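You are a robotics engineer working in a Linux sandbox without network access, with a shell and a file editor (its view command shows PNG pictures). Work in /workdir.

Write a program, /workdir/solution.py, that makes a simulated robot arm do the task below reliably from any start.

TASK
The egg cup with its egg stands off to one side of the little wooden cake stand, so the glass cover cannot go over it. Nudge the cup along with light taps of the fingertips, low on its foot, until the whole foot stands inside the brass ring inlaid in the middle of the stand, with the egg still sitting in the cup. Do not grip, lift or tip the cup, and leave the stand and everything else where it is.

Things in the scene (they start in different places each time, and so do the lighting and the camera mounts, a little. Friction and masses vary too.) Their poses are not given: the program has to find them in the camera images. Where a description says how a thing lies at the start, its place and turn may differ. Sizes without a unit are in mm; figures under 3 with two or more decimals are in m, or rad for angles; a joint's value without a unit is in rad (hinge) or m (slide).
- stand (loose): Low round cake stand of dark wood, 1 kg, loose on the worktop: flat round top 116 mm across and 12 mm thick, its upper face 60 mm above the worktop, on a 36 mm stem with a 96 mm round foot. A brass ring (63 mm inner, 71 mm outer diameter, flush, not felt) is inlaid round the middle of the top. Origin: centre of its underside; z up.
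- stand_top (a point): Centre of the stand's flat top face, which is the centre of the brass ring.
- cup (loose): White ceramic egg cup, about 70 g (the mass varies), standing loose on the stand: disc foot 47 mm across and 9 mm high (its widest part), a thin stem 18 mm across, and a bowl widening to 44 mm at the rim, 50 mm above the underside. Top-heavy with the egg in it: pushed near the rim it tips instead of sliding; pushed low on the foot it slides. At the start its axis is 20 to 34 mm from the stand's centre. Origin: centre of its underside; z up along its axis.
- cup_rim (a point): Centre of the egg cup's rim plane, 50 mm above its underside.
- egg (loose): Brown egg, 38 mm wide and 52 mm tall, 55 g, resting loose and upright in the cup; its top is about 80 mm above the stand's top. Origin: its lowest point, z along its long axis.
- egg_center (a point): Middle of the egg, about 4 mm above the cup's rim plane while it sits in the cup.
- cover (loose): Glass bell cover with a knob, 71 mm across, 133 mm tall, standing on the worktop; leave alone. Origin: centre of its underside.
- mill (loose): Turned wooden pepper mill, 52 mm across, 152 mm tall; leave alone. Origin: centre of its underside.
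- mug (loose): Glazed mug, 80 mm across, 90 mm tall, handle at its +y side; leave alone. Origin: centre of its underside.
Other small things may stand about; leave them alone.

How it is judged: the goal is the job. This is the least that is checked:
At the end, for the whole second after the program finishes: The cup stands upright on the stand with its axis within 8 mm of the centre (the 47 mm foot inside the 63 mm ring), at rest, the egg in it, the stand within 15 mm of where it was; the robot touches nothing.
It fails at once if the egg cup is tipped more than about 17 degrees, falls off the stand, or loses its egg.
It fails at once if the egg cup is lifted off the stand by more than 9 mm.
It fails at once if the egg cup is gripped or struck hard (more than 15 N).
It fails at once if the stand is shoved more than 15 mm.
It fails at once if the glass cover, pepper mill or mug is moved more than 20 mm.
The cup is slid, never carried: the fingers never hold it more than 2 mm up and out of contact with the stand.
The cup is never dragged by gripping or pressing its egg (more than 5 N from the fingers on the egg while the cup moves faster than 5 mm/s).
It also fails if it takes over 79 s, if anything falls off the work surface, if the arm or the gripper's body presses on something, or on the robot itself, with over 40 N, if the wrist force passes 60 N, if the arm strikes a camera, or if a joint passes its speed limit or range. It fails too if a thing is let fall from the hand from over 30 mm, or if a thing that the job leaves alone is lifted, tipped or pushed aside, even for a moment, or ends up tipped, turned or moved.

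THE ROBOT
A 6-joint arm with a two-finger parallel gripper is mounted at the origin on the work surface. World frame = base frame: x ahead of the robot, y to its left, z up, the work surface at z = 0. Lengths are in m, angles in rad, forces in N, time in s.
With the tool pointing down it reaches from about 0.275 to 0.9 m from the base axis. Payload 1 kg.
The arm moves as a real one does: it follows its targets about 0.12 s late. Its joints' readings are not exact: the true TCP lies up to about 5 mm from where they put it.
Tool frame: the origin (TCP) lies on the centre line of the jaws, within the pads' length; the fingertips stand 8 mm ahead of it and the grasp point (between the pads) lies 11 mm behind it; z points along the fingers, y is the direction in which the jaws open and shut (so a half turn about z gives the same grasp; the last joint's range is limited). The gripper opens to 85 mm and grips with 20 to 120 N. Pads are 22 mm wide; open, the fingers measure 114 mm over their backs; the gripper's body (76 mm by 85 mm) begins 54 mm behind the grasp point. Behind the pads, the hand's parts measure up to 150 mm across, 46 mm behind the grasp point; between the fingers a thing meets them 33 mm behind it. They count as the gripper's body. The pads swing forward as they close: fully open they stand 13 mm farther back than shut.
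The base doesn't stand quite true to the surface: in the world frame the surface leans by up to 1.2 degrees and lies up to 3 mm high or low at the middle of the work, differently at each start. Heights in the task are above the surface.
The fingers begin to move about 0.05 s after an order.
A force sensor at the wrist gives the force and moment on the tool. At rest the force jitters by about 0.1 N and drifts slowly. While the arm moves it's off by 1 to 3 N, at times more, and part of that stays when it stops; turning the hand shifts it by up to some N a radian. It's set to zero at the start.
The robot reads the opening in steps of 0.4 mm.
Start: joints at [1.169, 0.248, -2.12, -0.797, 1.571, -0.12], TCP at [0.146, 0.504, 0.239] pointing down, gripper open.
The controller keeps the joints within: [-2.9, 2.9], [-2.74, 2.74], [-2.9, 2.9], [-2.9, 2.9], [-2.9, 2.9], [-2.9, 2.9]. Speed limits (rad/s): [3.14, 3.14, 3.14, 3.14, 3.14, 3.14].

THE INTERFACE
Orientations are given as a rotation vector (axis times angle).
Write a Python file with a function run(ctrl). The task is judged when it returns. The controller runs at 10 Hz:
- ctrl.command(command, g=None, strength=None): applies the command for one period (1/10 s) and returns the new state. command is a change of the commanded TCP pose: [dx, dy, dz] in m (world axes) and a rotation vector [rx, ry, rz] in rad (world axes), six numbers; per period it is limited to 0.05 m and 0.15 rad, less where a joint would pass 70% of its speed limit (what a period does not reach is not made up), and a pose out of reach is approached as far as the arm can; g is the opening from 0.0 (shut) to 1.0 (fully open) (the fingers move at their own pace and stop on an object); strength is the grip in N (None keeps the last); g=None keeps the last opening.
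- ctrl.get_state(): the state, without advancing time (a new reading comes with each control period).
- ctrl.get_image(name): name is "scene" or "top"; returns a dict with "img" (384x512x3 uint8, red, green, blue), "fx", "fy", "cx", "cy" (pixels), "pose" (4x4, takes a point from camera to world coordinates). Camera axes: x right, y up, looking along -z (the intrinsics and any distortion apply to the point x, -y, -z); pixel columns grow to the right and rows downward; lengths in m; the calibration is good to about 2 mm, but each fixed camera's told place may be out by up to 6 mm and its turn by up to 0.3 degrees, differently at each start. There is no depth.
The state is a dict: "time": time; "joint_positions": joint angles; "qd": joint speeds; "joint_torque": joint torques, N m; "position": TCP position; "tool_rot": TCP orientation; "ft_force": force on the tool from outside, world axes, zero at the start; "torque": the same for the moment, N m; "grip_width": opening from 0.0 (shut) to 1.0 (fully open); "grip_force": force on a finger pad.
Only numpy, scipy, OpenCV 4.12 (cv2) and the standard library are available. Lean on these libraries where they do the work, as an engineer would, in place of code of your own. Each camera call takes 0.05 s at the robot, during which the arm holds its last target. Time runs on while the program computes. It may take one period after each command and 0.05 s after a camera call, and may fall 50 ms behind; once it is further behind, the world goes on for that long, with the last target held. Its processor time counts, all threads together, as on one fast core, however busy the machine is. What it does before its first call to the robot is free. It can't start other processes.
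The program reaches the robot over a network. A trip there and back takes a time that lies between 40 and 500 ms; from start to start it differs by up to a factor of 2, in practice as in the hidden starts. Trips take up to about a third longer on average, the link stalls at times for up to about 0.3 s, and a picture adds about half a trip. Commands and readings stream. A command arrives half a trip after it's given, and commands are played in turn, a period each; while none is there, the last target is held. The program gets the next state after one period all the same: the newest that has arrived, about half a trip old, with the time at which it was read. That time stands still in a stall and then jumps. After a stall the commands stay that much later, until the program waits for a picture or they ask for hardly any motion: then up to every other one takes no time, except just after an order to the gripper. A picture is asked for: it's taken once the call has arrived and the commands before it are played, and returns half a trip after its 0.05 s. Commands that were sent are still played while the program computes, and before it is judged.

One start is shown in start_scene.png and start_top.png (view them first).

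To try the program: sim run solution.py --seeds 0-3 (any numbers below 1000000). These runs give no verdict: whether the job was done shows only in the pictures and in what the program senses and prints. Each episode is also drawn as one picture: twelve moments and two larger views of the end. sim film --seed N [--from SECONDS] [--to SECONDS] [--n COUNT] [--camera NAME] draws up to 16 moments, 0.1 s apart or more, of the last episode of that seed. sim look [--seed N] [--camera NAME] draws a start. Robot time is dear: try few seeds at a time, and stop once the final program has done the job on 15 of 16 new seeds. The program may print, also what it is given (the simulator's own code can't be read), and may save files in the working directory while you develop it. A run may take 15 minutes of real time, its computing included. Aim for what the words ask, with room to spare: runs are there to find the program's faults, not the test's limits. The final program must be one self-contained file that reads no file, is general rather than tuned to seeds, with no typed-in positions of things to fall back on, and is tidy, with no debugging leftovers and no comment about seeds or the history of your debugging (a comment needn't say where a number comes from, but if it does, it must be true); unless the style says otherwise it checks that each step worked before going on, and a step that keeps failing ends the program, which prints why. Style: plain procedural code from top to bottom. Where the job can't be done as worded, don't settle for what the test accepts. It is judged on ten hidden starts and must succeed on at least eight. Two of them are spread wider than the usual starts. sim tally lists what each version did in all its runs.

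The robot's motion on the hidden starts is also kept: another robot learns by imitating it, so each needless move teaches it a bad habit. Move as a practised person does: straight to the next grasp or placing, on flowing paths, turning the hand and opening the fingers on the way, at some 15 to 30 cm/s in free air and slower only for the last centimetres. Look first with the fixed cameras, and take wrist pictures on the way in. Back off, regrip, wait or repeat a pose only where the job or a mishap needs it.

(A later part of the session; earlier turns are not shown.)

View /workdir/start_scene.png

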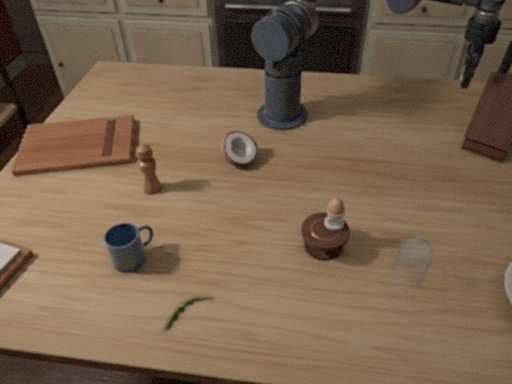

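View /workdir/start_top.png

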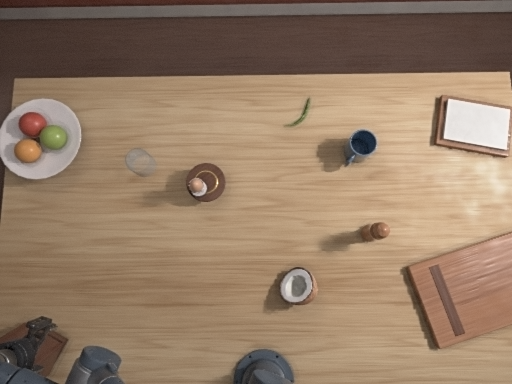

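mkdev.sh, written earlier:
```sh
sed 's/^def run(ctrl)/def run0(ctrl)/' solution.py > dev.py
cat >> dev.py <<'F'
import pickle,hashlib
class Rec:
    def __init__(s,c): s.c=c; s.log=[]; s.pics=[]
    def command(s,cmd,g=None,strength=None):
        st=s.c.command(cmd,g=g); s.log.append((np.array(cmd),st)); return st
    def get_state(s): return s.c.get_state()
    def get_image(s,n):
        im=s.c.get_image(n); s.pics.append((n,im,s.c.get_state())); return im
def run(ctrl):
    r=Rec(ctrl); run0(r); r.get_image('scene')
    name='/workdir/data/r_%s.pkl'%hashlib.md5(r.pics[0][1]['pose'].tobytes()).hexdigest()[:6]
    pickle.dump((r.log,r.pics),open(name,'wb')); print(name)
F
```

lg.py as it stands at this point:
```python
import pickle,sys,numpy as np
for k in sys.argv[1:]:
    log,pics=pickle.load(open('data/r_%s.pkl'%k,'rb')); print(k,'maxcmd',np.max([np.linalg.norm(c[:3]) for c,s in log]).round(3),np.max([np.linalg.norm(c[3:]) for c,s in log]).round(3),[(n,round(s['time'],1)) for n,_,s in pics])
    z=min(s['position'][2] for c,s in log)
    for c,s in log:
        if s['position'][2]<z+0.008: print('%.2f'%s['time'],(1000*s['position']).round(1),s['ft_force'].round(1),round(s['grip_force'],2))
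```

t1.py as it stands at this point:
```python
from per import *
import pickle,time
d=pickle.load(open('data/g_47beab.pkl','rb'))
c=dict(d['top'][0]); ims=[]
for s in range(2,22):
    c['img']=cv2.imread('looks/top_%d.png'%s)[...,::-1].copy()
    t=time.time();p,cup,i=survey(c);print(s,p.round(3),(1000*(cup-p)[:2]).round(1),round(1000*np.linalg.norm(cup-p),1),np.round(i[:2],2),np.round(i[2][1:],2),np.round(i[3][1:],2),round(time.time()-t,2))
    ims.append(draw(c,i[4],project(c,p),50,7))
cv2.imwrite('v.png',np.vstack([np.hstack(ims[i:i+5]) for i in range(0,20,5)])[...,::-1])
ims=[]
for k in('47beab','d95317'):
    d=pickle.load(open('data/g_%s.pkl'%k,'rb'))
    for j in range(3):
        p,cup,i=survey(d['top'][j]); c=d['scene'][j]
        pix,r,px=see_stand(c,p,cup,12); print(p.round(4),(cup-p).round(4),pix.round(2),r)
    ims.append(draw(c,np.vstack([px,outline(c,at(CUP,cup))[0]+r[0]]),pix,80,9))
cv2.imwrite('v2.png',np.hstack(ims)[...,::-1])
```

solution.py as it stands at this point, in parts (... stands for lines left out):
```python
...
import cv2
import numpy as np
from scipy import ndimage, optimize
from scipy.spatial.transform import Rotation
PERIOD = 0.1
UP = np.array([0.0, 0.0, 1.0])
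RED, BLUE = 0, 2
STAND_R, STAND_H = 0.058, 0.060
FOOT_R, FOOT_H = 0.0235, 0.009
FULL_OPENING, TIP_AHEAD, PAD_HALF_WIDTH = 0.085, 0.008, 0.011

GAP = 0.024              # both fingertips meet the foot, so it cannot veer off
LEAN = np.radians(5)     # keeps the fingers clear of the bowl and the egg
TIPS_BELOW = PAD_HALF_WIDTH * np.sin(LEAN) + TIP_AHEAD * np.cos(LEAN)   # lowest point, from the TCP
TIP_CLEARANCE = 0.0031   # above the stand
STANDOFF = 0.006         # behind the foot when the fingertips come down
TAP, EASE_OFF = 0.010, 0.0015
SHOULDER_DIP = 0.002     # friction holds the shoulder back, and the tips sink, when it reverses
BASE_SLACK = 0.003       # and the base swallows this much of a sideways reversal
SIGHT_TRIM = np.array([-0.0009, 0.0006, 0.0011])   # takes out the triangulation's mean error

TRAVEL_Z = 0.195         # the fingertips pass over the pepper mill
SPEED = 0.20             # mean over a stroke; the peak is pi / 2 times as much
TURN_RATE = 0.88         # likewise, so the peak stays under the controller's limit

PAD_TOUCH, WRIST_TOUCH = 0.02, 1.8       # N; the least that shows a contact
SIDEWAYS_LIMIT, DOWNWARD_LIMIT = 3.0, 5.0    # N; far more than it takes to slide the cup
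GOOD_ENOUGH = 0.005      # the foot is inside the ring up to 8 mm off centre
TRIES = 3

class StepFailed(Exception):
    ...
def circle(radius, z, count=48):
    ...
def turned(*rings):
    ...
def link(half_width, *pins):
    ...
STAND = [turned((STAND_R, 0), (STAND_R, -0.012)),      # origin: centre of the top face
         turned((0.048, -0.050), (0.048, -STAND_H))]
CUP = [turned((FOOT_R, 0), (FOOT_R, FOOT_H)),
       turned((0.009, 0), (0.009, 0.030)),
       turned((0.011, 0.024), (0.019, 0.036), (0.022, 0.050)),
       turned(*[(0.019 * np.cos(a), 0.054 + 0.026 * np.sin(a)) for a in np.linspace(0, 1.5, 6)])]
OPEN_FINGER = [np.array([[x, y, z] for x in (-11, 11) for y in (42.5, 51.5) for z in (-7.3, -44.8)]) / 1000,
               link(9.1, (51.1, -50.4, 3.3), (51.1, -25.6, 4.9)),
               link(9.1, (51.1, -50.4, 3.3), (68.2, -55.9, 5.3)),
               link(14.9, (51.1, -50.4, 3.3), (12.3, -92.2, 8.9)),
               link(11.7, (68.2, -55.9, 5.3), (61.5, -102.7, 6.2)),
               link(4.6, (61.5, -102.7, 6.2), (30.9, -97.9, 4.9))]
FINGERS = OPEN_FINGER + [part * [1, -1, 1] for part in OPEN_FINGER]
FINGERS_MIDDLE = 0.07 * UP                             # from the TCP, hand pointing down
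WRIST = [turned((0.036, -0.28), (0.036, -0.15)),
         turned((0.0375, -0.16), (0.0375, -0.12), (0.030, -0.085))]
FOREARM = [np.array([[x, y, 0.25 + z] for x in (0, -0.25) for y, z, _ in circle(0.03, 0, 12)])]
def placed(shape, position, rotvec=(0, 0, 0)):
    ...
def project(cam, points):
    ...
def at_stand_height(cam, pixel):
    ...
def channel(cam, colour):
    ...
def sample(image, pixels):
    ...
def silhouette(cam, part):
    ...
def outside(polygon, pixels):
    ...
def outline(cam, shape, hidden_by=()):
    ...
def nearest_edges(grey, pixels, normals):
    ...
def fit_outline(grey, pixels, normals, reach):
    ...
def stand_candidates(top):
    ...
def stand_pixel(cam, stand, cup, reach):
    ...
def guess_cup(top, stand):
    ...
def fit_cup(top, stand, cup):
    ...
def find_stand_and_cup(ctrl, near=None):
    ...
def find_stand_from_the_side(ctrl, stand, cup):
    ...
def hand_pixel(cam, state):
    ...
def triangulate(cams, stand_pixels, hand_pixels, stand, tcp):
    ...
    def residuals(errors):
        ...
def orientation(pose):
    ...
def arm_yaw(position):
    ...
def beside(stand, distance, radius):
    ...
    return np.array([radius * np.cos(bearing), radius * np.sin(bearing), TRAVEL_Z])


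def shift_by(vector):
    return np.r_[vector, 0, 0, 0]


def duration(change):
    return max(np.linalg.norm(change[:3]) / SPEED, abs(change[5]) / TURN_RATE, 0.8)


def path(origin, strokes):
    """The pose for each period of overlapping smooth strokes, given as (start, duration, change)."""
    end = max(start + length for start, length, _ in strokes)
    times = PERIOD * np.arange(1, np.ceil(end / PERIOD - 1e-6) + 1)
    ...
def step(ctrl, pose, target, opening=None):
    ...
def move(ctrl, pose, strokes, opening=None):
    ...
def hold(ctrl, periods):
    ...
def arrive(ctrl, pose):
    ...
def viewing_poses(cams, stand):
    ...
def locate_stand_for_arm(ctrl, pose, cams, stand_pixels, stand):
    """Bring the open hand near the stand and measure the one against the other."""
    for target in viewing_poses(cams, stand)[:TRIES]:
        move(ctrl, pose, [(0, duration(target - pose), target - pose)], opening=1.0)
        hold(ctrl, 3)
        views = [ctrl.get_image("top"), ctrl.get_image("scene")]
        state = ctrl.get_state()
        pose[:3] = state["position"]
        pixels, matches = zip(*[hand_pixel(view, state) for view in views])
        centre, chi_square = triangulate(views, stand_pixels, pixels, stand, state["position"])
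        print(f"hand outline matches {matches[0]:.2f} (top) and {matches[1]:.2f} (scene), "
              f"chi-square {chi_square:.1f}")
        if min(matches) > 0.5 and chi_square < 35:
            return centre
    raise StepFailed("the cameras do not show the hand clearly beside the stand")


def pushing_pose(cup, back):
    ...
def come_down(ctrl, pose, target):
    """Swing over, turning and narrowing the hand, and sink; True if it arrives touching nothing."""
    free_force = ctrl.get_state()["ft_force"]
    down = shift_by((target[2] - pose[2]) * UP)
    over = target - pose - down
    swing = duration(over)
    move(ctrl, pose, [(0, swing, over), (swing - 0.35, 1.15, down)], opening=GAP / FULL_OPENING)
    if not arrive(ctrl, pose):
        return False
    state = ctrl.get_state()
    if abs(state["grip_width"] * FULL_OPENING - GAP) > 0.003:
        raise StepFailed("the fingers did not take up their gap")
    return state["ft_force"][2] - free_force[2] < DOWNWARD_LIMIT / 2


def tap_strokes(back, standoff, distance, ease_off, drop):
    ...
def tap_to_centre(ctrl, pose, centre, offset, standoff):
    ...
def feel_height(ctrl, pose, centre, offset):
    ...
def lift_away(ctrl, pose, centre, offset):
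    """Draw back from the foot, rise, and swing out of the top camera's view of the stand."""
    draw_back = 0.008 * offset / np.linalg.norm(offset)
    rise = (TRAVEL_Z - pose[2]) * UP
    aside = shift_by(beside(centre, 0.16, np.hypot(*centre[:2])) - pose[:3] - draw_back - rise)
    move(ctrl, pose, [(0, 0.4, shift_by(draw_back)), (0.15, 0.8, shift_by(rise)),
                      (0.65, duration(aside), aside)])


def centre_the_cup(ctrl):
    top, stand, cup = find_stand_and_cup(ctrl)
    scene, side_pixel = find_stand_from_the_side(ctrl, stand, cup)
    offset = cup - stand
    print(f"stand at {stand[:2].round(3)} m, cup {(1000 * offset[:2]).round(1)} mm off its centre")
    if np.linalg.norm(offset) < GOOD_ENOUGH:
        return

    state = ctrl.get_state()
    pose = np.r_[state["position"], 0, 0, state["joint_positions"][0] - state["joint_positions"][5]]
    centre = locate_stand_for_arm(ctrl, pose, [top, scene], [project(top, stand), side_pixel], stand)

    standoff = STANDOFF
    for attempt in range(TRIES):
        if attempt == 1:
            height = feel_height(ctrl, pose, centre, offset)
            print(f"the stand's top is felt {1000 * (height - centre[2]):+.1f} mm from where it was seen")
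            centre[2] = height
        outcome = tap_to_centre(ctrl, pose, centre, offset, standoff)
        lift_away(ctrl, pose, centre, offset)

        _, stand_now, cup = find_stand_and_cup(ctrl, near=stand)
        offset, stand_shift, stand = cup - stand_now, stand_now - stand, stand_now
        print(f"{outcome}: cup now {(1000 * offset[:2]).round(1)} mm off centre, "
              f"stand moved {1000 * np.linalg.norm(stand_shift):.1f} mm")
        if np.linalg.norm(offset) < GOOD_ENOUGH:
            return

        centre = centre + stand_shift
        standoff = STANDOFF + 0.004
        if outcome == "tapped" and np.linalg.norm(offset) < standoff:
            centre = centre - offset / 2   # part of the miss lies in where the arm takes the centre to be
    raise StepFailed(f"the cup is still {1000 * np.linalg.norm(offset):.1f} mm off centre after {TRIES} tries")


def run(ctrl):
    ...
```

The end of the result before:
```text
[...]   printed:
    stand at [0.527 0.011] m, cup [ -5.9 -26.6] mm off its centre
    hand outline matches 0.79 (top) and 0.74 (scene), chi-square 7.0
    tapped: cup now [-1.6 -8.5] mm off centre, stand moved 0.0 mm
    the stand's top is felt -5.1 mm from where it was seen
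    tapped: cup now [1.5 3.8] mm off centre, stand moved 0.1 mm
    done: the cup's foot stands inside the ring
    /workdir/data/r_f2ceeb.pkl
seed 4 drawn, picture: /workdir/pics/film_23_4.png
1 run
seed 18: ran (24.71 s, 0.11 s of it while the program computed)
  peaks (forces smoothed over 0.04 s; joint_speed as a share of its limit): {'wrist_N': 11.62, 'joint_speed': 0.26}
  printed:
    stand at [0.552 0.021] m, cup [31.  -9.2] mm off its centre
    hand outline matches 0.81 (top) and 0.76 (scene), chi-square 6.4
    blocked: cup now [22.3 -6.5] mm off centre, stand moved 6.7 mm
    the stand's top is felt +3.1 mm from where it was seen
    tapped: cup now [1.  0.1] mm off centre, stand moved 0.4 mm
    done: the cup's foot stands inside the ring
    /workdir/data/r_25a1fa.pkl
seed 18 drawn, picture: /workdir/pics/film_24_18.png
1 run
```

```bash
cd /workdir; python3 - <<'E'
s=open('solution.py').read()
def rep(a,b):
    global s
    assert s.count(a)==1,a
    s=s.replace(a,b)
rep("TAP, EASE_OFF = 0.010, 0.0015\n","TAP, EASE_OFF = 0.010, 0.0025   # the longest tap, and the withdrawal between taps\n")
a=s.index("    standoff = STANDOFF\n"); b=s.index('    raise StepFailed(f"the cup is still')
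s=s[:a]+'''    for attempt in range(1, TRIES + 1):
        outcome = tap_to_centre(ctrl, pose, centre, offset, STANDOFF if attempt == 1 else WIDE_STANDOFF)
        lift_away(ctrl, pose, centre, offset)

        _, stand_now, cup = find_stand_and_cup(ctrl, near=stand)
        offset, stand_shift, stand = cup - stand_now, stand_now - stand, stand_now
        print(f"{outcome}: cup now {(1000 * offset[:2]).round(1)} mm off centre, "
              f"stand moved {1000 * np.linalg.norm(stand_shift):.1f} mm")
        if np.linalg.norm(offset) < GOOD_ENOUGH:
            return

        centre += stand_shift
        height_error = 0.0
        if attempt == 1:
            height_error = feel_height(ctrl, pose, centre, offset) - centre[2]
            print(f"the stand's top is felt {1000 * height_error:+.1f} mm from where it was seen")
            centre[2] += height_error
        if outcome == "tapped" and abs(height_error) < 0.002 and np.linalg.norm(offset) < WIDE_STANDOFF:
            centre -= offset / 2           # the taps were sound, so their aim was off
'''+s[b:]
rep("STANDOFF = 0.006         # behind the foot when the fingertips come down\n","STANDOFF = 0.006         # behind the foot when the fingertips come down\nWIDE_STANDOFF = 0.010    # the same after a failed try\n")
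open('solution.py','w').write(s)
E
sh mkdev.sh; sim run dev.py --seeds 14,16,7 | tee o.txt; python3 - <<'E'
import re,pickle,numpy as np
for k in re.findall(r'r_(\w+)\.pkl',open('o.txt').read()):
    log,_=pickle.load(open('data/r_%s.pkl'%k,'rb')); z=min(s['position'][2] for c,s in log)
    L=[s for c,s in log if s['position'][2]<z+0.006]
    print(k); print(' '.join('%.2f'%s['grip_force'] for s in L)); print(' '.join('%4.1f'%(1000*s['position'][2]) for s in L)); print(' '.join('%4.1f'%(s['ft_force'][2]) for s in L))
E
```

```text
seed 14: ran (12.3 s, 0.1 s of it while the program computed)
  peaks (forces smoothed over 0.04 s; joint_speed as a share of its limit): {'wrist_N': 1.38, 'joint_speed': 0.6}
  printed:
    stand at [0.467 0.08 ] m, cup [-16.3 -22.9] mm off its centre
    hand outline matches 0.75 (top) and 0.77 (scene), chi-square 7.7
    tapped: cup now [-1.1 -0.4] mm off centre, stand moved 0.2 mm
    done: the cup's foot stands inside the ring
    /workdir/data/r_703425.pkl
seed 16: ran (14.16 s, 0.11 s of it while the program computed)
  peaks (forces smoothed over 0.04 s; joint_speed as a share of its limit): {'wrist_N': 1.73, 'joint_speed': 0.22}
  printed:
    stand at [ 0.572 -0.119] m, cup [30.2 -1.9] mm off its centre
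    hand outline matches 0.81 (top) and 0.72 (scene), chi-square 7.8
    tapped: cup now [ 0.5 -0.9] mm off centre, stand moved 0.4 mm
    done: the cup's foot stands inside the ring
    /workdir/data/r_784a48.pkl
seed 7: ran (13.16 s)
  peaks (forces smoothed over 0.04 s; joint_speed as a share of its limit): {'wrist_N': 1.63, 'joint_speed': 0.24}
  printed:
    stand at [0.567 0.077] m, cup [-24.3  -4.3] mm off its centre
    hand outline matches 0.84 (top) and 0.85 (scene), chi-square 6.0
    tapped: cup now [-0.1  0.5] mm off centre, stand moved 0.2 mm
    done: the cup's foot stands inside the ring
    /workdir/data/r_294f84.pkl
seed 7 drawn, picture: /workdir/pics/film_27_7.png
seed 14 drawn, picture: /workdir/pics/film_27_14.png
seed 16 drawn, picture: /workdir/pics/film_27_16.png
3 run
703425
0.00 0.00 0.00 0.00 0.00 0.00 0.00 0.00 0.00 0.00 0.14 0.11 0.13 0.14 0.14 0.09 0.00 0.00 0.00 0.01 0.08 0.09 0.09 0.05 0.01 0.00 0.00 0.00 0.12 0.08 0.08 0.09 0.10 0.08 0.08 0.00
74.9 73.0 72.9 72.9 72.8 72.7 72.5 72.4 72.5 72.5 72.2 72.1 71.9 71.9 71.8 71.8 71.7 71.8 71.8 71.5 71.9 72.1 72.2 72.2 72.3 72.3 72.4 72.2 72.1 72.2 72.3 72.3 72.3 72.3 72.4 74.4
-1.1 -0.3 -0.1 -0.3  0.0 -0.0  0.0  0.0 -0.2  0.1 -0.0 -0.0 -0.5  0.1  0.0  0.1 -0.2 -0.1 -0.3 -0.2  0.1 -0.5 -0.4  0.1 -0.1  0.1 -0.2  0.4  0.1 -0.4 -0.3 -0.0 -0.1 -0.2 -0.7 -1.9
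784a48
0.00 0.00 0.00 0.00 0.00 0.00 0.11 0.15 0.17 0.28 0.31 0.20 0.02 0.00 0.00 0.00 0.23 0.15 0.13 0.06 0.09 0.00 0.00 0.00 0.23 0.24 0.21 0.18 0.18 0.05 0.00 0.00 0.12 0.25 0.20 0.18 0.16 0.14 0.12 0.09 0.00
79.8 79.7 79.7 79.5 78.9 77.2 76.1 77.3 77.4 77.1 77.1 77.0 77.2 78.4 77.9 77.5 75.5 75.9 76.2 76.6 76.5 77.4 77.9 77.6 76.5 76.7 76.7 76.8 76.8 76.9 78.0 77.6 77.1 76.3 76.5 76.6 76.7 76.8 76.8 76.8 78.8
 0.1 -0.0 -0.0 -0.1  0.2  0.5 -0.8 -0.4 -0.3  0.5  0.3  0.1 -0.4  0.0 -0.2  0.1 -0.3 -0.0 -0.2 -0.0 -0.1 -0.4  0.4 -0.0  0.1  0.4  0.2 -0.2 -0.1 -0.2  0.1 -0.6 -0.1  0.1 -0.3 -0.1 -0.3 -0.3 -0.3 -0.2  0.8
294f84
0.00 0.00 0.00 0.00 0.00 0.00 0.00 0.00 0.00 0.00 0.24 0.18 0.20 0.19 0.15 0.03 0.00 0.00 0.14 0.25 0.25 0.34 0.32 0.34 0.03 0.01 0.08 0.18 0.16 0.19 0.21 0.23 0.23 0.23 0.00 0.00
79.7 77.8 77.7 77.5 77.3 77.1 77.0 76.8 77.1 76.9 76.8 76.9 76.9 76.9 76.9 76.7 76.1 76.2 77.1 77.3 77.2 77.1 77.1 77.0 76.6 76.5 76.4 77.0 77.0 76.9 76.9 76.8 76.8 76.8 76.2 77.7
 0.2  0.0  0.5  0.6  0.6  0.3  0.3  0.6  0.4  0.3  0.5  0.2  0.2  0.4  0.4  0.5 -0.3  0.3  0.1 -0.3  0.3  0.4  0.6  0.8  0.0 -0.0 -0.4  0.2 -0.8 -0.2  0.2  0.1  0.3  0.2 -0.0 -2.3
```

```bash
cd /workdir; python3 - <<'E'
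s=open('solution.py').read()
def rep(a,b):
    global s
    assert s.count(a)==1,a
    s=s.replace(a,b)
rep('''def duration(change):
    return max(np.linalg.norm(change[:3]) / SPEED, abs(change[5]) / TURN_RATE, 0.8)
''','''def duration(pose, change):
    wrist_turn = change[5] - (arm_yaw(pose + change) - arm_yaw(pose))
    return max(np.linalg.norm(change[:3]) / SPEED, abs(change[5]) / TURN_RATE,
               abs(wrist_turn) / WRIST_RATE, 0.8)
''')
rep("duration(target - pose)","duration(pose, target - pose)")
rep("duration(over)","duration(pose, over)")
rep("duration(aside)","duration(pose, aside)")
rep("TURN_RATE = 0.88         # likewise, so the peak stays under the controller's limit","TURN_RATE, WRIST_RATE = 0.88, 1.1   # likewise; the peaks stay under the controller's limits")
open('solution.py','w').write(s)
E
sed -n '1,50p;255,500p' solution.py; sim run solution.py --seeds 100-103
```

```text
"""Nudge the egg cup into the brass ring with light fingertip taps on its foot.

1. Find the stand and the cup by fitting their outlines to the camera pictures.
2. On the way in, find the open hand in both cameras too. That places the stand
   in the arm's own coordinates, whatever the errors of cameras and joints.
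3. Lower the fingertips behind the foot and tap it to the middle of the ring.
4. Lift the hand aside and check from above. Only if the cup is not home, feel the
   stand's height and tap again.

A hand pose is six numbers: TCP x, y, z, lean about world x and y, and yaw.
"""
import cv2
import numpy as np
from scipy import ndimage, optimize
from scipy.spatial.transform import Rotation

PERIOD = 0.1
UP = np.array([0.0, 0.0, 1.0])
RED, BLUE = 0, 2

STAND_R, STAND_H = 0.058, 0.060
FOOT_R, FOOT_H = 0.0235, 0.009
FULL_OPENING, TIP_AHEAD, PAD_HALF_WIDTH = 0.085, 0.008, 0.011

GAP = 0.024              # both fingertips meet the foot, so it cannot veer off
LEAN = np.radians(5)     # keeps the fingers clear of the bowl and the egg
TIPS_BELOW = PAD_HALF_WIDTH * np.sin(LEAN) + TIP_AHEAD * np.cos(LEAN)   # lowest point, from the TCP
TIP_CLEARANCE = 0.0031   # above the stand
STANDOFF = 0.006         # behind the foot when the fingertips come down
WIDE_STANDOFF = 0.010    # the same after a failed try
TAP, EASE_OFF = 0.010, 0.0025   # the longest tap, and the withdrawal between taps
SHOULDER_DIP = 0.002     # friction holds the shoulder back, and the tips sink, when it reverses
BASE_SLACK = 0.003       # and the base swallows this much of a sideways reversal
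SIGHT_TRIM = np.array([-0.0009, 0.0006, 0.0011])   # takes out the triangulation's mean error

TRAVEL_Z = 0.195         # the fingertips pass over the pepper mill
SPEED = 0.20             # mean over a stroke; the peak is pi / 2 times as much
TURN_RATE, WRIST_RATE = 0.88, 1.1   # likewise; the peaks stay under the controller's limits

PAD_TOUCH, WRIST_TOUCH = 0.02, 1.8       # N; the least that shows a contact
SIDEWAYS_LIMIT, DOWNWARD_LIMIT = 3.0, 5.0    # N; far more than it takes to slide the cup
GOOD_ENOUGH = 0.005      # the foot is inside the ring up to 8 mm off centre
TRIES = 3


class StepFailed(Exception):
    """A step did not work and the job cannot go on."""


# Shapes: each is a list of convex parts, and each part an array of points.


def hand_pixel(cam, state):
    """Where the middle of the open fingers is in a picture, and how well their outline fits."""
    tcp, turn = state["position"], state["tool_rot"]
    arm = placed(WRIST, tcp, turn) + placed(FOREARM, tcp, state["joint_positions"][0] * UP)
    shift, match = fit_outline(channel(cam, RED), *outline(cam, placed(FINGERS, tcp, turn), arm), 9)
    return project(cam, tcp + FINGERS_MIDDLE) + shift, match


def triangulate(cams, stand_pixels, hand_pixels, stand, tcp):
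    """The stand's top in the arm's coordinates, and the chi-square of that solution.

    Solves for the errors of the stand's place, of the TCP reading and of both camera poses.
    """
    spreads = np.r_[0.05, 0.05, 0.003, [0.002] * 3, ([0.0025] * 3 + [0.003] * 3) * 2]
    pixel_noise = 0.12

    def residuals(errors):
        points = [stand + errors[:3], tcp + FINGERS_MIDDLE + errors[3:6]]
        terms = [errors / spreads]
        for cam, error, *seen in zip(cams, errors[6:].reshape(2, 6), stand_pixels, hand_pixels):
            pose = cam["pose"].copy()
            pose[:3, 3] += error[:3]
            pose[:3, :3] = Rotation.from_rotvec(error[3:]).as_matrix() @ pose[:3, :3]
            terms.append((project(dict(cam, pose=pose), points) - seen).ravel() / pixel_noise)
        return np.concatenate(terms)

    fit = optimize.least_squares(residuals, np.zeros(len(spreads)), x_scale=0.001)
    return stand + fit.x[:3] - fit.x[3:6] + SIGHT_TRIM, 2 * fit.cost


# Moving.

def orientation(pose):
    return Rotation.from_rotvec([pose[3], pose[4], 0]) * Rotation.from_euler("xz", [np.pi, pose[5]])


def arm_yaw(position):
    """The hand's yaw when the jaws lie across the arm; the wrist is offset 63 mm to its side."""
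    return np.arctan2(position[1], position[0]) - np.arcsin(0.063 / np.hypot(*position[:2]))


def beside(stand, distance, radius):
    """A point at travel height, the given distance round to the left of the stand."""
    bearing = np.arctan2(stand[1], stand[0]) + distance / radius
    return np.array([radius * np.cos(bearing), radius * np.sin(bearing), TRAVEL_Z])


def shift_by(vector):
    return np.r_[vector, 0, 0, 0]


def duration(pose, change):
    wrist_turn = change[5] - (arm_yaw(pose + change) - arm_yaw(pose))
    return max(np.linalg.norm(change[:3]) / SPEED, abs(change[5]) / TURN_RATE,
               abs(wrist_turn) / WRIST_RATE, 0.8)


def path(origin, strokes):
    """The pose for each period of overlapping smooth strokes, given as (start, duration, change)."""
    end = max(start + length for start, length, _ in strokes)
    times = PERIOD * np.arange(1, np.ceil(end / PERIOD - 1e-6) + 1)
    return origin + sum(np.outer(0.5 - 0.5 * np.cos(np.pi * np.clip((times - start) / length, 0, 1)), change)
                        for start, length, change in strokes)


def step(ctrl, pose, target, opening=None):
    """Command the target for one period; `pose` holds the commanded pose and is updated."""
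    turn = (orientation(target) * orientation(pose).inv()).as_rotvec()
    state = ctrl.command(np.r_[target[:3] - pose[:3], turn], g=opening)
    pose[:] = target
    return state


def move(ctrl, pose, strokes, opening=None):
    for target in path(pose, strokes):
        step(ctrl, pose, target, opening)


def hold(ctrl, periods):
    for _ in range(periods):
        ctrl.command(np.zeros(6))


def arrive(ctrl, pose):
    """Wait until the readings show the hand at its target; False if it does not get there."""
    for _ in range(20):
        state = ctrl.command(np.zeros(6))
        twist = Rotation.from_rotvec(state["tool_rot"]) * orientation(pose).inv()
        if np.linalg.norm(state["position"] - pose[:3]) < 0.0015 and twist.magnitude() < 0.02:
            return True
    return False


# The steps of the job.

def viewing_poses(cams, stand):
    """Poses on the way to the stand, best first, with plain worktop behind the fingers."""
    reach = np.hypot(*stand[:2])
    points = np.vstack(FINGERS)[::4]
    reds = [channel(cam, RED) for cam in cams]
    darkness = [np.clip(0.8 - red / np.median(red[::4, ::4]), 0, None) for red in reds]
    poses, costs = [], []
    for distance in (0.12, 0.15, 0.18, 0.21):
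        for outward in (-0.06, -0.03, 0, 0.03, 0.06, 0.09):
            position = beside(stand, distance, np.clip(reach + outward, 0.40, 0.70))
            pose = np.r_[position, 0, 0, arm_yaw(position)]
            fingers = (orientation(pose).apply(points) + position)[None]
            clutter = sum(sample(dark, project(cam, fingers)).mean() for cam, dark in zip(cams, darkness))
            poses.append(pose)
            costs.append(np.linalg.norm((position - stand)[:2]) + 0.5 * abs(outward) + clutter)
    return [poses[i] for i in np.argsort(costs)]


def locate_stand_for_arm(ctrl, pose, cams, stand_pixels, stand):
    """Bring the open hand near the stand and measure the one against the other."""
    for target in viewing_poses(cams, stand)[:TRIES]:
        move(ctrl, pose, [(0, duration(pose, target - pose), target - pose)], opening=1.0)
        hold(ctrl, 3)
        views = [ctrl.get_image("top"), ctrl.get_image("scene")]
        state = ctrl.get_state()
        pose[:3] = state["position"]
        pixels, matches = zip(*[hand_pixel(view, state) for view in views])
        centre, chi_square = triangulate(views, stand_pixels, pixels, stand, state["position"])
        print(f"hand outline matches {matches[0]:.2f} (top) and {matches[1]:.2f} (scene), "
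              f"chi-square {chi_square:.1f}")
        if min(matches) > 0.5 and chi_square < 35:
            return centre
    raise StepFailed("the cameras do not show the hand clearly beside the stand")


def pushing_pose(cup, back):
    """The pose in which the leading corners of both fingertips just touch the cup's foot."""
    across_arm = arm_yaw(cup)
    yaw = across_arm + (np.arctan2(back[1], back[0]) - across_arm + np.pi / 2) % np.pi - np.pi / 2
    behind = np.sqrt(FOOT_R ** 2 - (GAP / 2) ** 2) + PAD_HALF_WIDTH * np.cos(LEAN) + TIP_AHEAD * np.sin(LEAN)
    return np.r_[cup + behind * back + (TIP_CLEARANCE + TIPS_BELOW) * UP, LEAN * np.cross(UP, back)[:2], yaw]


def come_down(ctrl, pose, target):
    """Swing over, turning and narrowing the hand, and sink; True if it arrives touching nothing."""
    free_force = ctrl.get_state()["ft_force"]
    down = shift_by((target[2] - pose[2]) * UP)
    over = target - pose - down
    swing = duration(pose, over)
    move(ctrl, pose, [(0, swing, over), (swing - 0.35, 1.15, down)], opening=GAP / FULL_OPENING)
    if not arrive(ctrl, pose):
        return False
    state = ctrl.get_state()
    if abs(state["grip_width"] * FULL_OPENING - GAP) > 0.003:
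        raise StepFailed("the fingers did not take up their gap")
    return state["ft_force"][2] - free_force[2] < DOWNWARD_LIMIT / 2


def tap_strokes(back, standoff, distance, ease_off, drop):
    """Even taps that add up to the distance; the hand sinks by `drop` during the first."""
    count = int(np.ceil(distance / TAP))
    first = standoff + distance / count
    time = max(0.6, first / 0.02)
    strokes = [(0, time, shift_by(-first * back)), (0.3, time - 0.3, shift_by(-drop * UP))]
    for _ in range(count - 1):
        strokes += [(time, 0.3, shift_by(ease_off)),
                    (time + 0.3, 0.55, shift_by(-ease_off - distance / count * back))]
        time += 0.85
    return strokes


def tap_to_centre(ctrl, pose, centre, offset, standoff):
    """Come down behind the cup and tap it along; returns "tapped", "blocked" or "missed"."""
    distance = np.linalg.norm(offset)
    back = offset / distance
    outward = np.r_[centre[:2], 0] / np.hypot(*centre[:2])
    sideways = np.cross(UP, outward)
    drop = SHOULDER_DIP * np.clip(2 * back @ outward, 0, 1)
    ease_off = EASE_OFF * back + BASE_SLACK * (back @ sideways) * sideways
    entry = pushing_pose(centre + offset, back) + shift_by(standoff * back + drop * UP)
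    if not come_down(ctrl, pose, entry):
        return "blocked"

    rest_force = ctrl.get_state()["ft_force"]
    felt = False
    for target in path(pose, tap_strokes(back, standoff, distance, ease_off, drop)):
        state = step(ctrl, pose, target)
        force = state["ft_force"] - rest_force
        if np.hypot(*force[:2]) > SIDEWAYS_LIMIT or force[2] > DOWNWARD_LIMIT:
            return "blocked"
        felt = felt or state["grip_force"] > PAD_TOUCH
        if not felt and (entry[:3] - state["position"]) @ back > standoff + 0.004:
            return "missed"
    hold(ctrl, 2)
    return "tapped"


def feel_height(ctrl, pose, centre, offset):
    """The height of the stand's top, found by touching it on the side away from the cup."""
    away = -offset / np.linalg.norm(offset)
    if not come_down(ctrl, pose, pushing_pose(centre + 0.004 * away, away) + shift_by(0.004 * UP)):
        raise StepFailed("the fingertips met something above the stand")
    rest_force = ctrl.get_state()["ft_force"]
    for _ in range(50):
        state = step(ctrl, pose, pose - shift_by(0.0003 * UP))
        if state["ft_force"][2] - rest_force[2] > WRIST_TOUCH:
            move(ctrl, pose, [(0, 0.9, shift_by((TRAVEL_Z - pose[2]) * UP))])
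            return state["position"][2] - TIPS_BELOW
    raise StepFailed("the fingertips did not find the stand's top")


def lift_away(ctrl, pose, centre, offset):
    """Draw back from the foot, rise, and swing out of the top camera's view of the stand."""
    draw_back = 0.008 * offset / np.linalg.norm(offset)
    rise = (TRAVEL_Z - pose[2]) * UP
    aside = shift_by(beside(centre, 0.16, np.hypot(*centre[:2])) - pose[:3] - draw_back - rise)
    move(ctrl, pose, [(0, 0.4, shift_by(draw_back)), (0.15, 0.8, shift_by(rise)),
                      (0.65, duration(pose, aside), aside)])


def centre_the_cup(ctrl):
    top, stand, cup = find_stand_and_cup(ctrl)
    scene, side_pixel = find_stand_from_the_side(ctrl, stand, cup)
    offset = cup - stand
    print(f"stand at {stand[:2].round(3)} m, cup {(1000 * offset[:2]).round(1)} mm off its centre")
    if np.linalg.norm(offset) < GOOD_ENOUGH:
        return

    state = ctrl.get_state()
    pose = np.r_[state["position"], 0, 0, state["joint_positions"][0] - state["joint_positions"][5]]
    centre = locate_stand_for_arm(ctrl, pose, [top, scene], [project(top, stand), side_pixel], stand)

    for attempt in range(1, TRIES + 1):
        outcome = tap_to_centre(ctrl, pose, centre, offset, STANDOFF if attempt == 1 else WIDE_STANDOFF)
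        lift_away(ctrl, pose, centre, offset)

        _, stand_now, cup = find_stand_and_cup(ctrl, near=stand)
        offset, stand_shift, stand = cup - stand_now, stand_now - stand, stand_now
        print(f"{outcome}: cup now {(1000 * offset[:2]).round(1)} mm off centre, "
              f"stand moved {1000 * np.linalg.norm(stand_shift):.1f} mm")
        if np.linalg.norm(offset) < GOOD_ENOUGH:
            return

        centre += stand_shift
        height_error = 0.0
        if attempt == 1:
            height_error = feel_height(ctrl, pose, centre, offset) - centre[2]
            print(f"the stand's top is felt {1000 * height_error:+.1f} mm from where it was seen")
            centre[2] += height_error
seed 100: ran (13.01 s)
  peaks (forces smoothed over 0.04 s; joint_speed as a share of its limit): {'wrist_N': 1.44, 'joint_speed': 0.47}
  printed:
    stand at [0.493 0.041] m, cup [20.8 25.5] mm off its centre
    hand outline matches 0.85 (top) and 0.85 (scene), chi-square 5.8
    tapped: cup now [0.4 0.7] mm off centre, stand moved 0.3 mm
    done: the cup's foot stands inside the ring
seed 101: ran (14.74 s, 0.05 s of it while the program computed)
  peaks (forces smoothed over 0.04 s; joint_speed as a share of its limit): {'wrist_N': 1.72, 'joint_speed': 0.46}
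  printed:
    stand at [ 0.676 -0.089] m, cup [ 7.7 23.3] mm off its centre
    hand outline matches 0.89 (top) and 0.75 (scene), chi-square 2.8
    tapped: cup now [0.7 0.3] mm off centre, stand moved 0.2 mm
    done: the cup's foot stands inside the ring
seed 102: ran (14.7 s)
  peaks (forces smoothed over 0.04 s; joint_speed as a share of its limit): {'wrist_N': 2.67, 'joint_speed': 0.41}
  printed:
    stand at [0.52 0.03] m, cup [-3.1 27.3] mm off its centre
    hand outline matches 0.87 (top) and 0.83 (scene), chi-square 6.5
    tapped: cup now [1.6 2.4] mm off centre, stand moved 0.0 mm
    done: the cup's foot stands inside the ring
seed 103: ran (14.09 s)
  peaks (forces smoothed over 0.04 s; joint_speed as a share of its limit): {'wrist_N': 1.48, 'joint_speed': 0.35}
  printed:
    stand at [ 0.473 -0.054] m, cup [-29.6   9.5] mm off its centre
    hand outline matches 0.86 (top) and 0.78 (scene), chi-square 10.2
    tapped: cup now [-1.9  0.4] mm off centre, stand moved 0.1 mm
    done: the cup's foot stands inside the ring
seed 100 drawn, picture: /workdir/pics/film_31_100.png
seed 101 drawn, picture: /workdir/pics/film_31_101.png
seed 102 drawn, picture: /workdir/pics/film_31_102.png
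seed 103 drawn, picture: /workdir/pics/film_31_103.png
4 run
```

```bash
cd /workdir; sim run solution.py --seeds 104-109 | grep -v drawn; sim run solution.py --seeds 110-115 | grep -v drawn; sim tally; ls pics | tail -30
```

```text
seed 104: ran (12.85 s, 0.21 s of it while the program computed)
  peaks (forces smoothed over 0.04 s; joint_speed as a share of its limit): {'wrist_N': 2.52, 'joint_speed': 0.2}
  printed:
    stand at [0.655 0.129] m, cup [25.5 -8.8] mm off its centre
    hand outline matches 0.85 (top) and 0.86 (scene), chi-square 5.8
    tapped: cup now [ 1.7 -0.4] mm off centre, stand moved 0.2 mm
    done: the cup's foot stands inside the ring
seed 105: ran (12.39 s, 0.12 s of it while the program computed)
  peaks (forces smoothed over 0.04 s; joint_speed as a share of its limit): {'wrist_N': 1.65, 'joint_speed': 0.21}
  printed:
    stand at [0.534 0.149] m, cup [22.4 13.8] mm off its centre
    hand outline matches 0.85 (top) and 0.84 (scene), chi-square 7.6
    tapped: cup now [0.8 1.2] mm off centre, stand moved 0.1 mm
    done: the cup's foot stands inside the ring
seed 106: ran (15.15 s, 0.11 s of it while the program computed)
  peaks (forces smoothed over 0.04 s; joint_speed as a share of its limit): {'wrist_N': 1.88, 'joint_speed': 0.54}
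  printed:
    stand at [0.572 0.019] m, cup [-18.4 -27.8] mm off its centre
    hand outline matches 0.90 (top) and 0.80 (scene), chi-square 1.5
    tapped: cup now [ 0.1 -0.4] mm off centre, stand moved 0.2 mm
    done: the cup's foot stands inside the ring
seed 107: ran (13.46 s, 0.19 s of it while the program computed)
  peaks (forces smoothed over 0.04 s; joint_speed as a share of its limit): {'wrist_N': 2.62, 'joint_speed': 0.47}
  printed:
    stand at [ 0.58  -0.099] m, cup [22.6 17.4] mm off its centre
    hand outline matches 0.89 (top) and 0.76 (scene), chi-square 1.7
    tapped: cup now [1.6 0.4] mm off centre, stand moved 0.1 mm
    done: the cup's foot stands inside the ring
seed 108: ran (13.97 s)
  peaks (forces smoothed over 0.04 s; joint_speed as a share of its limit): {'wrist_N': 1.34, 'joint_speed': 0.54}
  printed:
    stand at [ 0.662 -0.013] m, cup [-13.6 -21.4] mm off its centre
    hand outline matches 0.91 (top) and 0.82 (scene), chi-square 4.6
    tapped: cup now [-0.4 -1.4] mm off centre, stand moved 0.1 mm
    done: the cup's foot stands inside the ring
seed 109: ran (13.83 s)
  peaks (forces smoothed over 0.04 s; joint_speed as a share of its limit): {'wrist_N': 2.91, 'joint_speed': 0.22}
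  printed:
    stand at [0.625 0.018] m, cup [-27.5   4.7] mm off its centre
    hand outline matches 0.89 (top) and 0.77 (scene), chi-square 10.7
    tapped: cup now [-0.6 -0.3] mm off centre, stand moved 0.2 mm
    done: the cup's foot stands inside the ring
6 run
seed 110: ran (15.42 s, 0.24 s of it while the program computed)
  peaks (forces smoothed over 0.04 s; joint_speed as a share of its limit): {'wrist_N': 1.47, 'joint_speed': 0.35}
  printed:
    stand at [ 0.692 -0.042] m, cup [  3.5 -25.5] mm off its centre
    hand outline matches 0.80 (top) and 0.79 (scene), chi-square 9.9
    tapped: cup now [-0.1 -0.6] mm off centre, stand moved 0.4 mm
    done: the cup's foot stands inside the ring
seed 111: ran (14.29 s, 0.45 s of it while the program computed)
  peaks (forces smoothed over 0.04 s; joint_speed as a share of its limit): {'wrist_N': 1.53, 'joint_speed': 0.3}
  printed:
    stand at [0.505 0.02 ] m, cup [ 14.6 -27.2] mm off its centre
    hand outline matches 0.76 (top) and 0.76 (scene), chi-square 2.9
    tapped: cup now [-0.8 -1. ] mm off centre, stand moved 0.1 mm
    done: the cup's foot stands inside the ring
seed 112: ran (12.09 s, 0.36 s of it while the program computed)
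  peaks (forces smoothed over 0.04 s; joint_speed as a share of its limit): {'wrist_N': 1.64, 'joint_speed': 0.36}
  printed:
    stand at [0.524 0.117] m, cup [-17.5 -12. ] mm off its centre
    hand outline matches 0.72 (top) and 0.88 (scene), chi-square 5.5
    tapped: cup now [1.  0.1] mm off centre, stand moved 0.2 mm
    done: the cup's foot stands inside the ring
seed 113: ran (13.97 s, 0.28 s of it while the program computed)
  peaks (forces smoothed over 0.04 s; joint_speed as a share of its limit): {'wrist_N': 1.68, 'joint_speed': 0.3}
  printed:
    stand at [ 0.629 -0.014] m, cup [ 17.5 -23.9] mm off its centre
    hand outline matches 0.85 (top) and 0.81 (scene), chi-square 4.3
    tapped: cup now [ 0.4 -1. ] mm off centre, stand moved 0.1 mm
    done: the cup's foot stands inside the ring
seed 114: ran (14.18 s)
  peaks (forces smoothed over 0.04 s; joint_speed as a share of its limit): {'wrist_N': 1.73, 'joint_speed': 0.31}
  printed:
    stand at [0.64  0.043] m, cup [ 19.3 -21.4] mm off its centre
    hand outline matches 0.73 (top) and 0.78 (scene), chi-square 5.8
    tapped: cup now [ 0.4 -1. ] mm off centre, stand moved 0.2 mm
    done: the cup's foot stands inside the ring
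seed 115: ran (13.93 s)
  peaks (forces smoothed over 0.04 s; joint_speed as a share of its limit): {'wrist_N': 1.28, 'joint_speed': 0.41}
  printed:
    stand at [ 0.659 -0.038] m, cup [-0.9 20.9] mm off its centre
    hand outline matches 0.88 (top) and 0.81 (scene), chi-square 4.9
    tapped: cup now [0.5 0.3] mm off centre, stand moved 0.1 mm
    done: the cup's foot stands inside the ring
6 run
version 1, grab.py: 2 runs, on seeds 0-1; peak wrist force 1 N, highest fall 0 mm, largest shift of a thing to be left alone 0 mm
version 2, probe.py: 1 runs, on seeds 0; peak wrist force 16 N, highest fall 0 mm, largest shift of a thing to be left alone 1 mm
version 3, probe2.py: 6 runs, on seeds 1-6; peak wrist force 14 N, highest fall 0 mm, largest shift of a thing to be left alone 1 mm
version 4, dev.py: 3 runs, on seeds 6-8; peak wrist force 4 N, highest fall 0 mm, largest shift of a thing to be left alone 0 mm
version 5, dev.py: 4 runs, on seeds 6,8,15,17; peak wrist force 3 N, highest fall 0 mm, largest shift of a thing to be left alone 0 mm
version 6, dev.py: 5 runs, on seeds 2,10-12,16; peak wrist force 5 N, highest fall 0 mm, largest shift of a thing to be left alone 0 mm
version 7, dev.py: 1 runs, on seeds 16; peak wrist force 2 N, highest fall 0 mm, largest shift of a thing to be left alone 0 mm
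version 8, devhi.py: 1 runs, on seeds 4; peak wrist force 8 N, highest fall 0 mm, largest shift of a thing to be left alone 0 mm
version 9, devlo.py: 1 runs, on seeds 18; peak wrist force 12 N, highest fall 0 mm, largest shift of a thing to be left alone 6 mm
version 10, dev.py: 3 runs, on seeds 7,14,16; peak wrist force 2 N, highest fall 0 mm, largest shift of a thing to be left alone 0 mm
version 11, solution.py as it stands: 16 runs, on seeds 100-115; peak wrist force 3 N, highest fall 0 mm, largest shift of a thing to be left alone 0 mm
part_27_6.png
part_28_6.png
part_29_6.png
part_2_6.png
part_30_6.png
part_31_6.png
part_32_6.png
part_33_6.png
part_34_6.png
part_35_6.png
part_36_6.png
part_37_6.png
part_38_6.png
part_39_6.png
part_3_6.png
part_40_6.png
part_41_6.png
part_42_6.png
part_43_6.png
part_44_6.png
part_45_6.png
part_46_6.png
part_47_6.png
part_48_6.png
part_4_6.png
part_5_6.png
part_6_6.png
part_7_6.png
part_8_6.png
part_9_6.png
```

```bash
cd /workdir; python3 - <<'E'
import glob,cv2,numpy as np,pickle
from solution import *
c=pickle.load(open('data/g_47beab.pkl','rb'))['top'][0]; ims=[]
for s in range(100,116):
    im=cv2.imread(glob.glob('pics/film_*_%d.png'%s)[0])[675:1125,:600]
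    cam=dict(c,img=im[...,::-1].copy(),fx=460,fy=460,cx=300,cy=225)
    u,v=project(cam,stand_candidates(cam)[0]).astype(int)
    t=cv2.resize(im[v-32:v+32,u-32:u+32],None,fx=5,fy=5,interpolation=cv2.INTER_CUBIC); cv2.putText(t,str(s),(4,18),0,.6,(0,0,0),2); ims.append(t)
cv2.imwrite('v.png',np.vstack([np.hstack(ims[i:i+4]) for i in range(0,16,4)]))
E
sim film --seed 103 --from 4 --to 12.5 --n 16; cp $(ls -t pics/part_*_103.png | head -1) v2.png
```

View /workdir/v.png

View /workdir/v2.png

```text
picture: /workdir/pics/part_49_103.png
```

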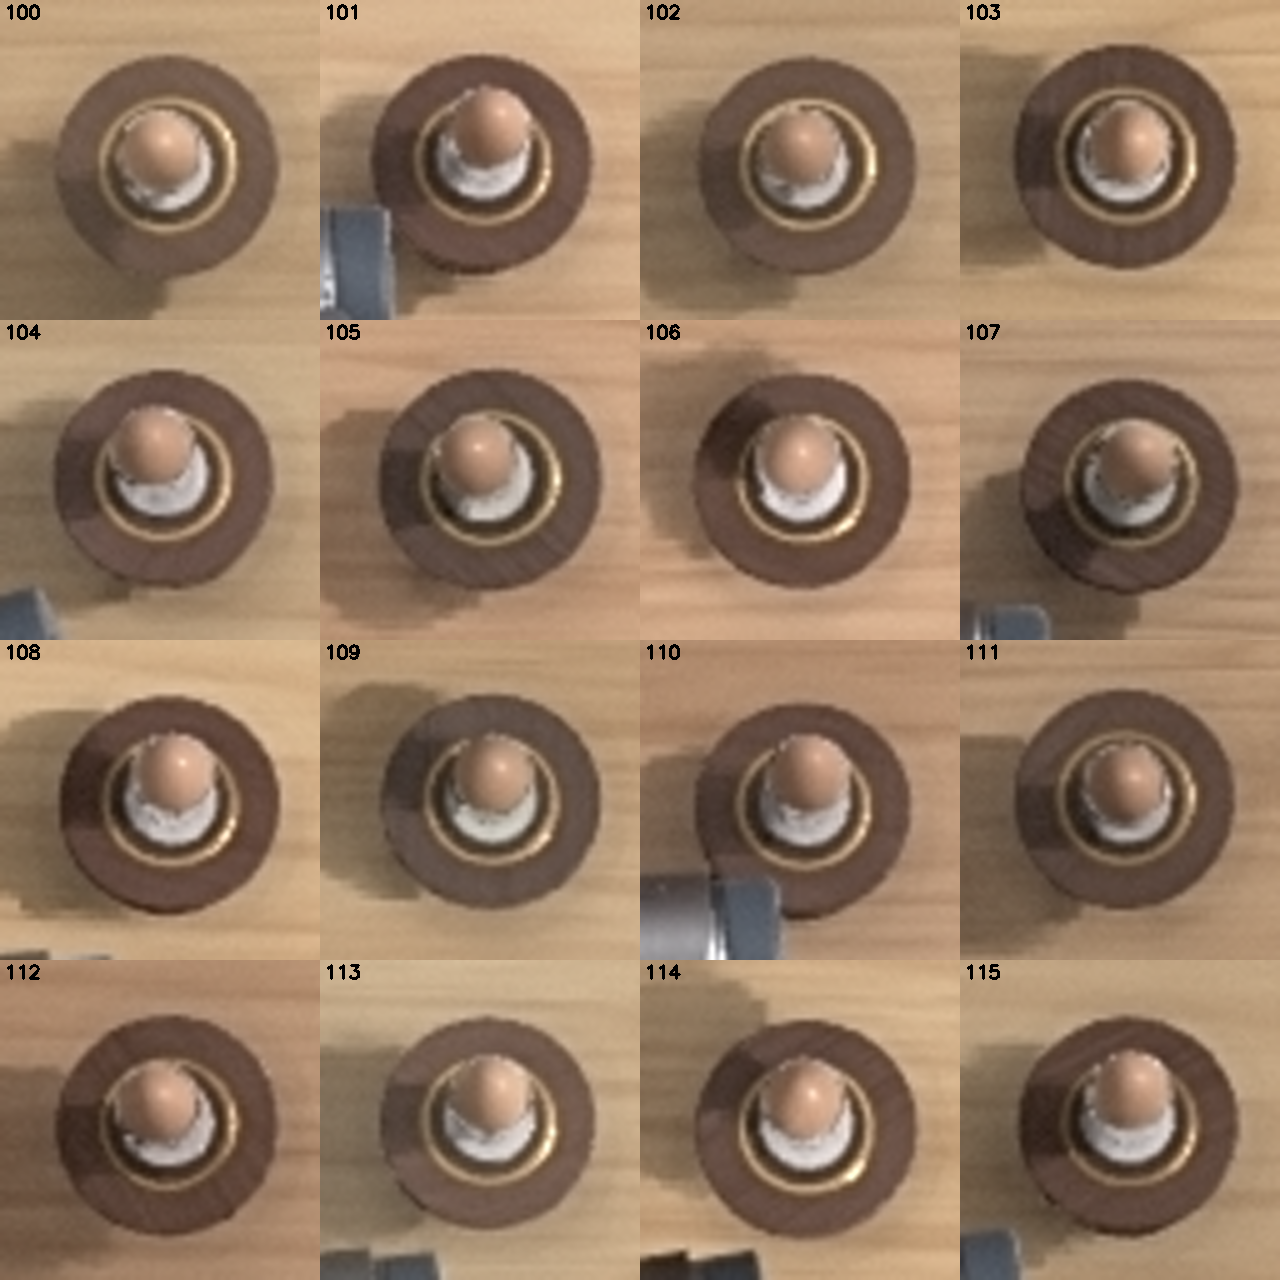

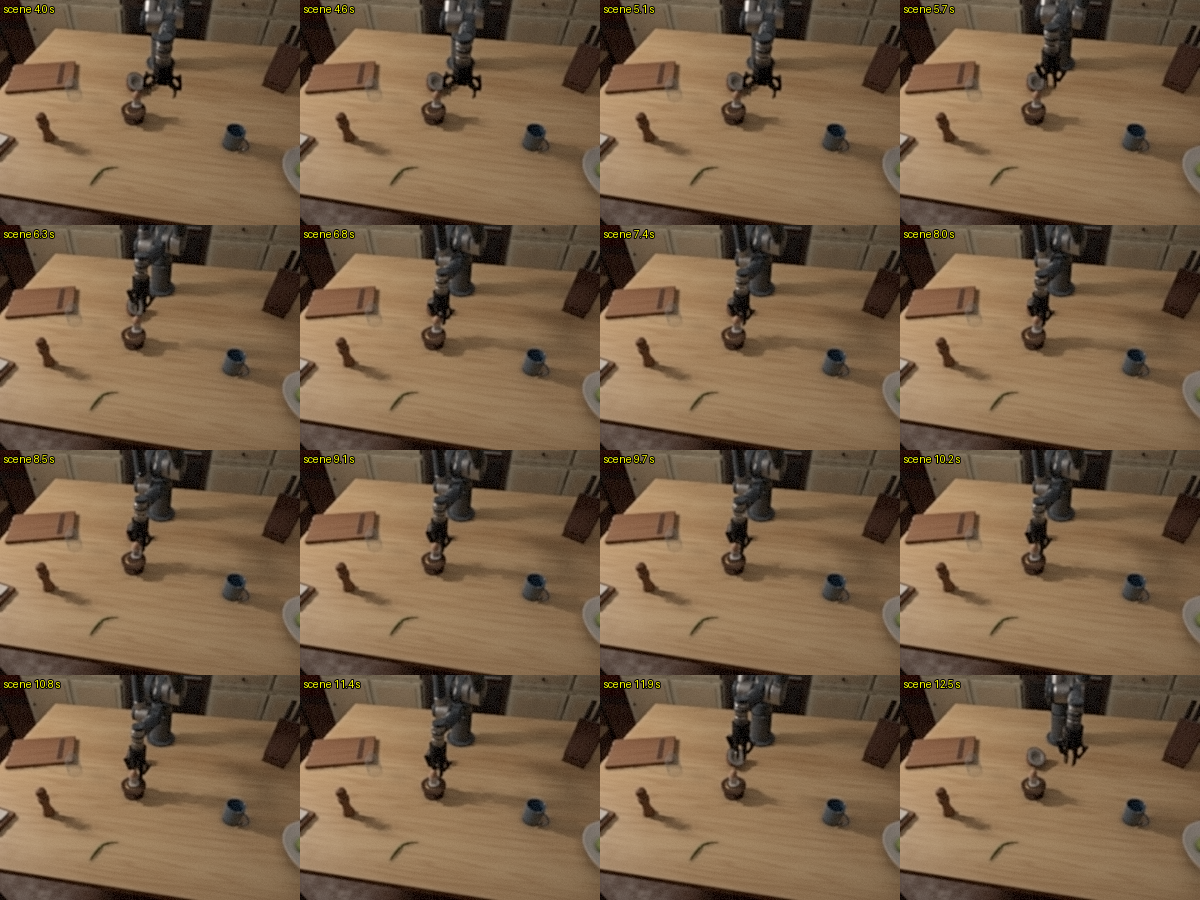

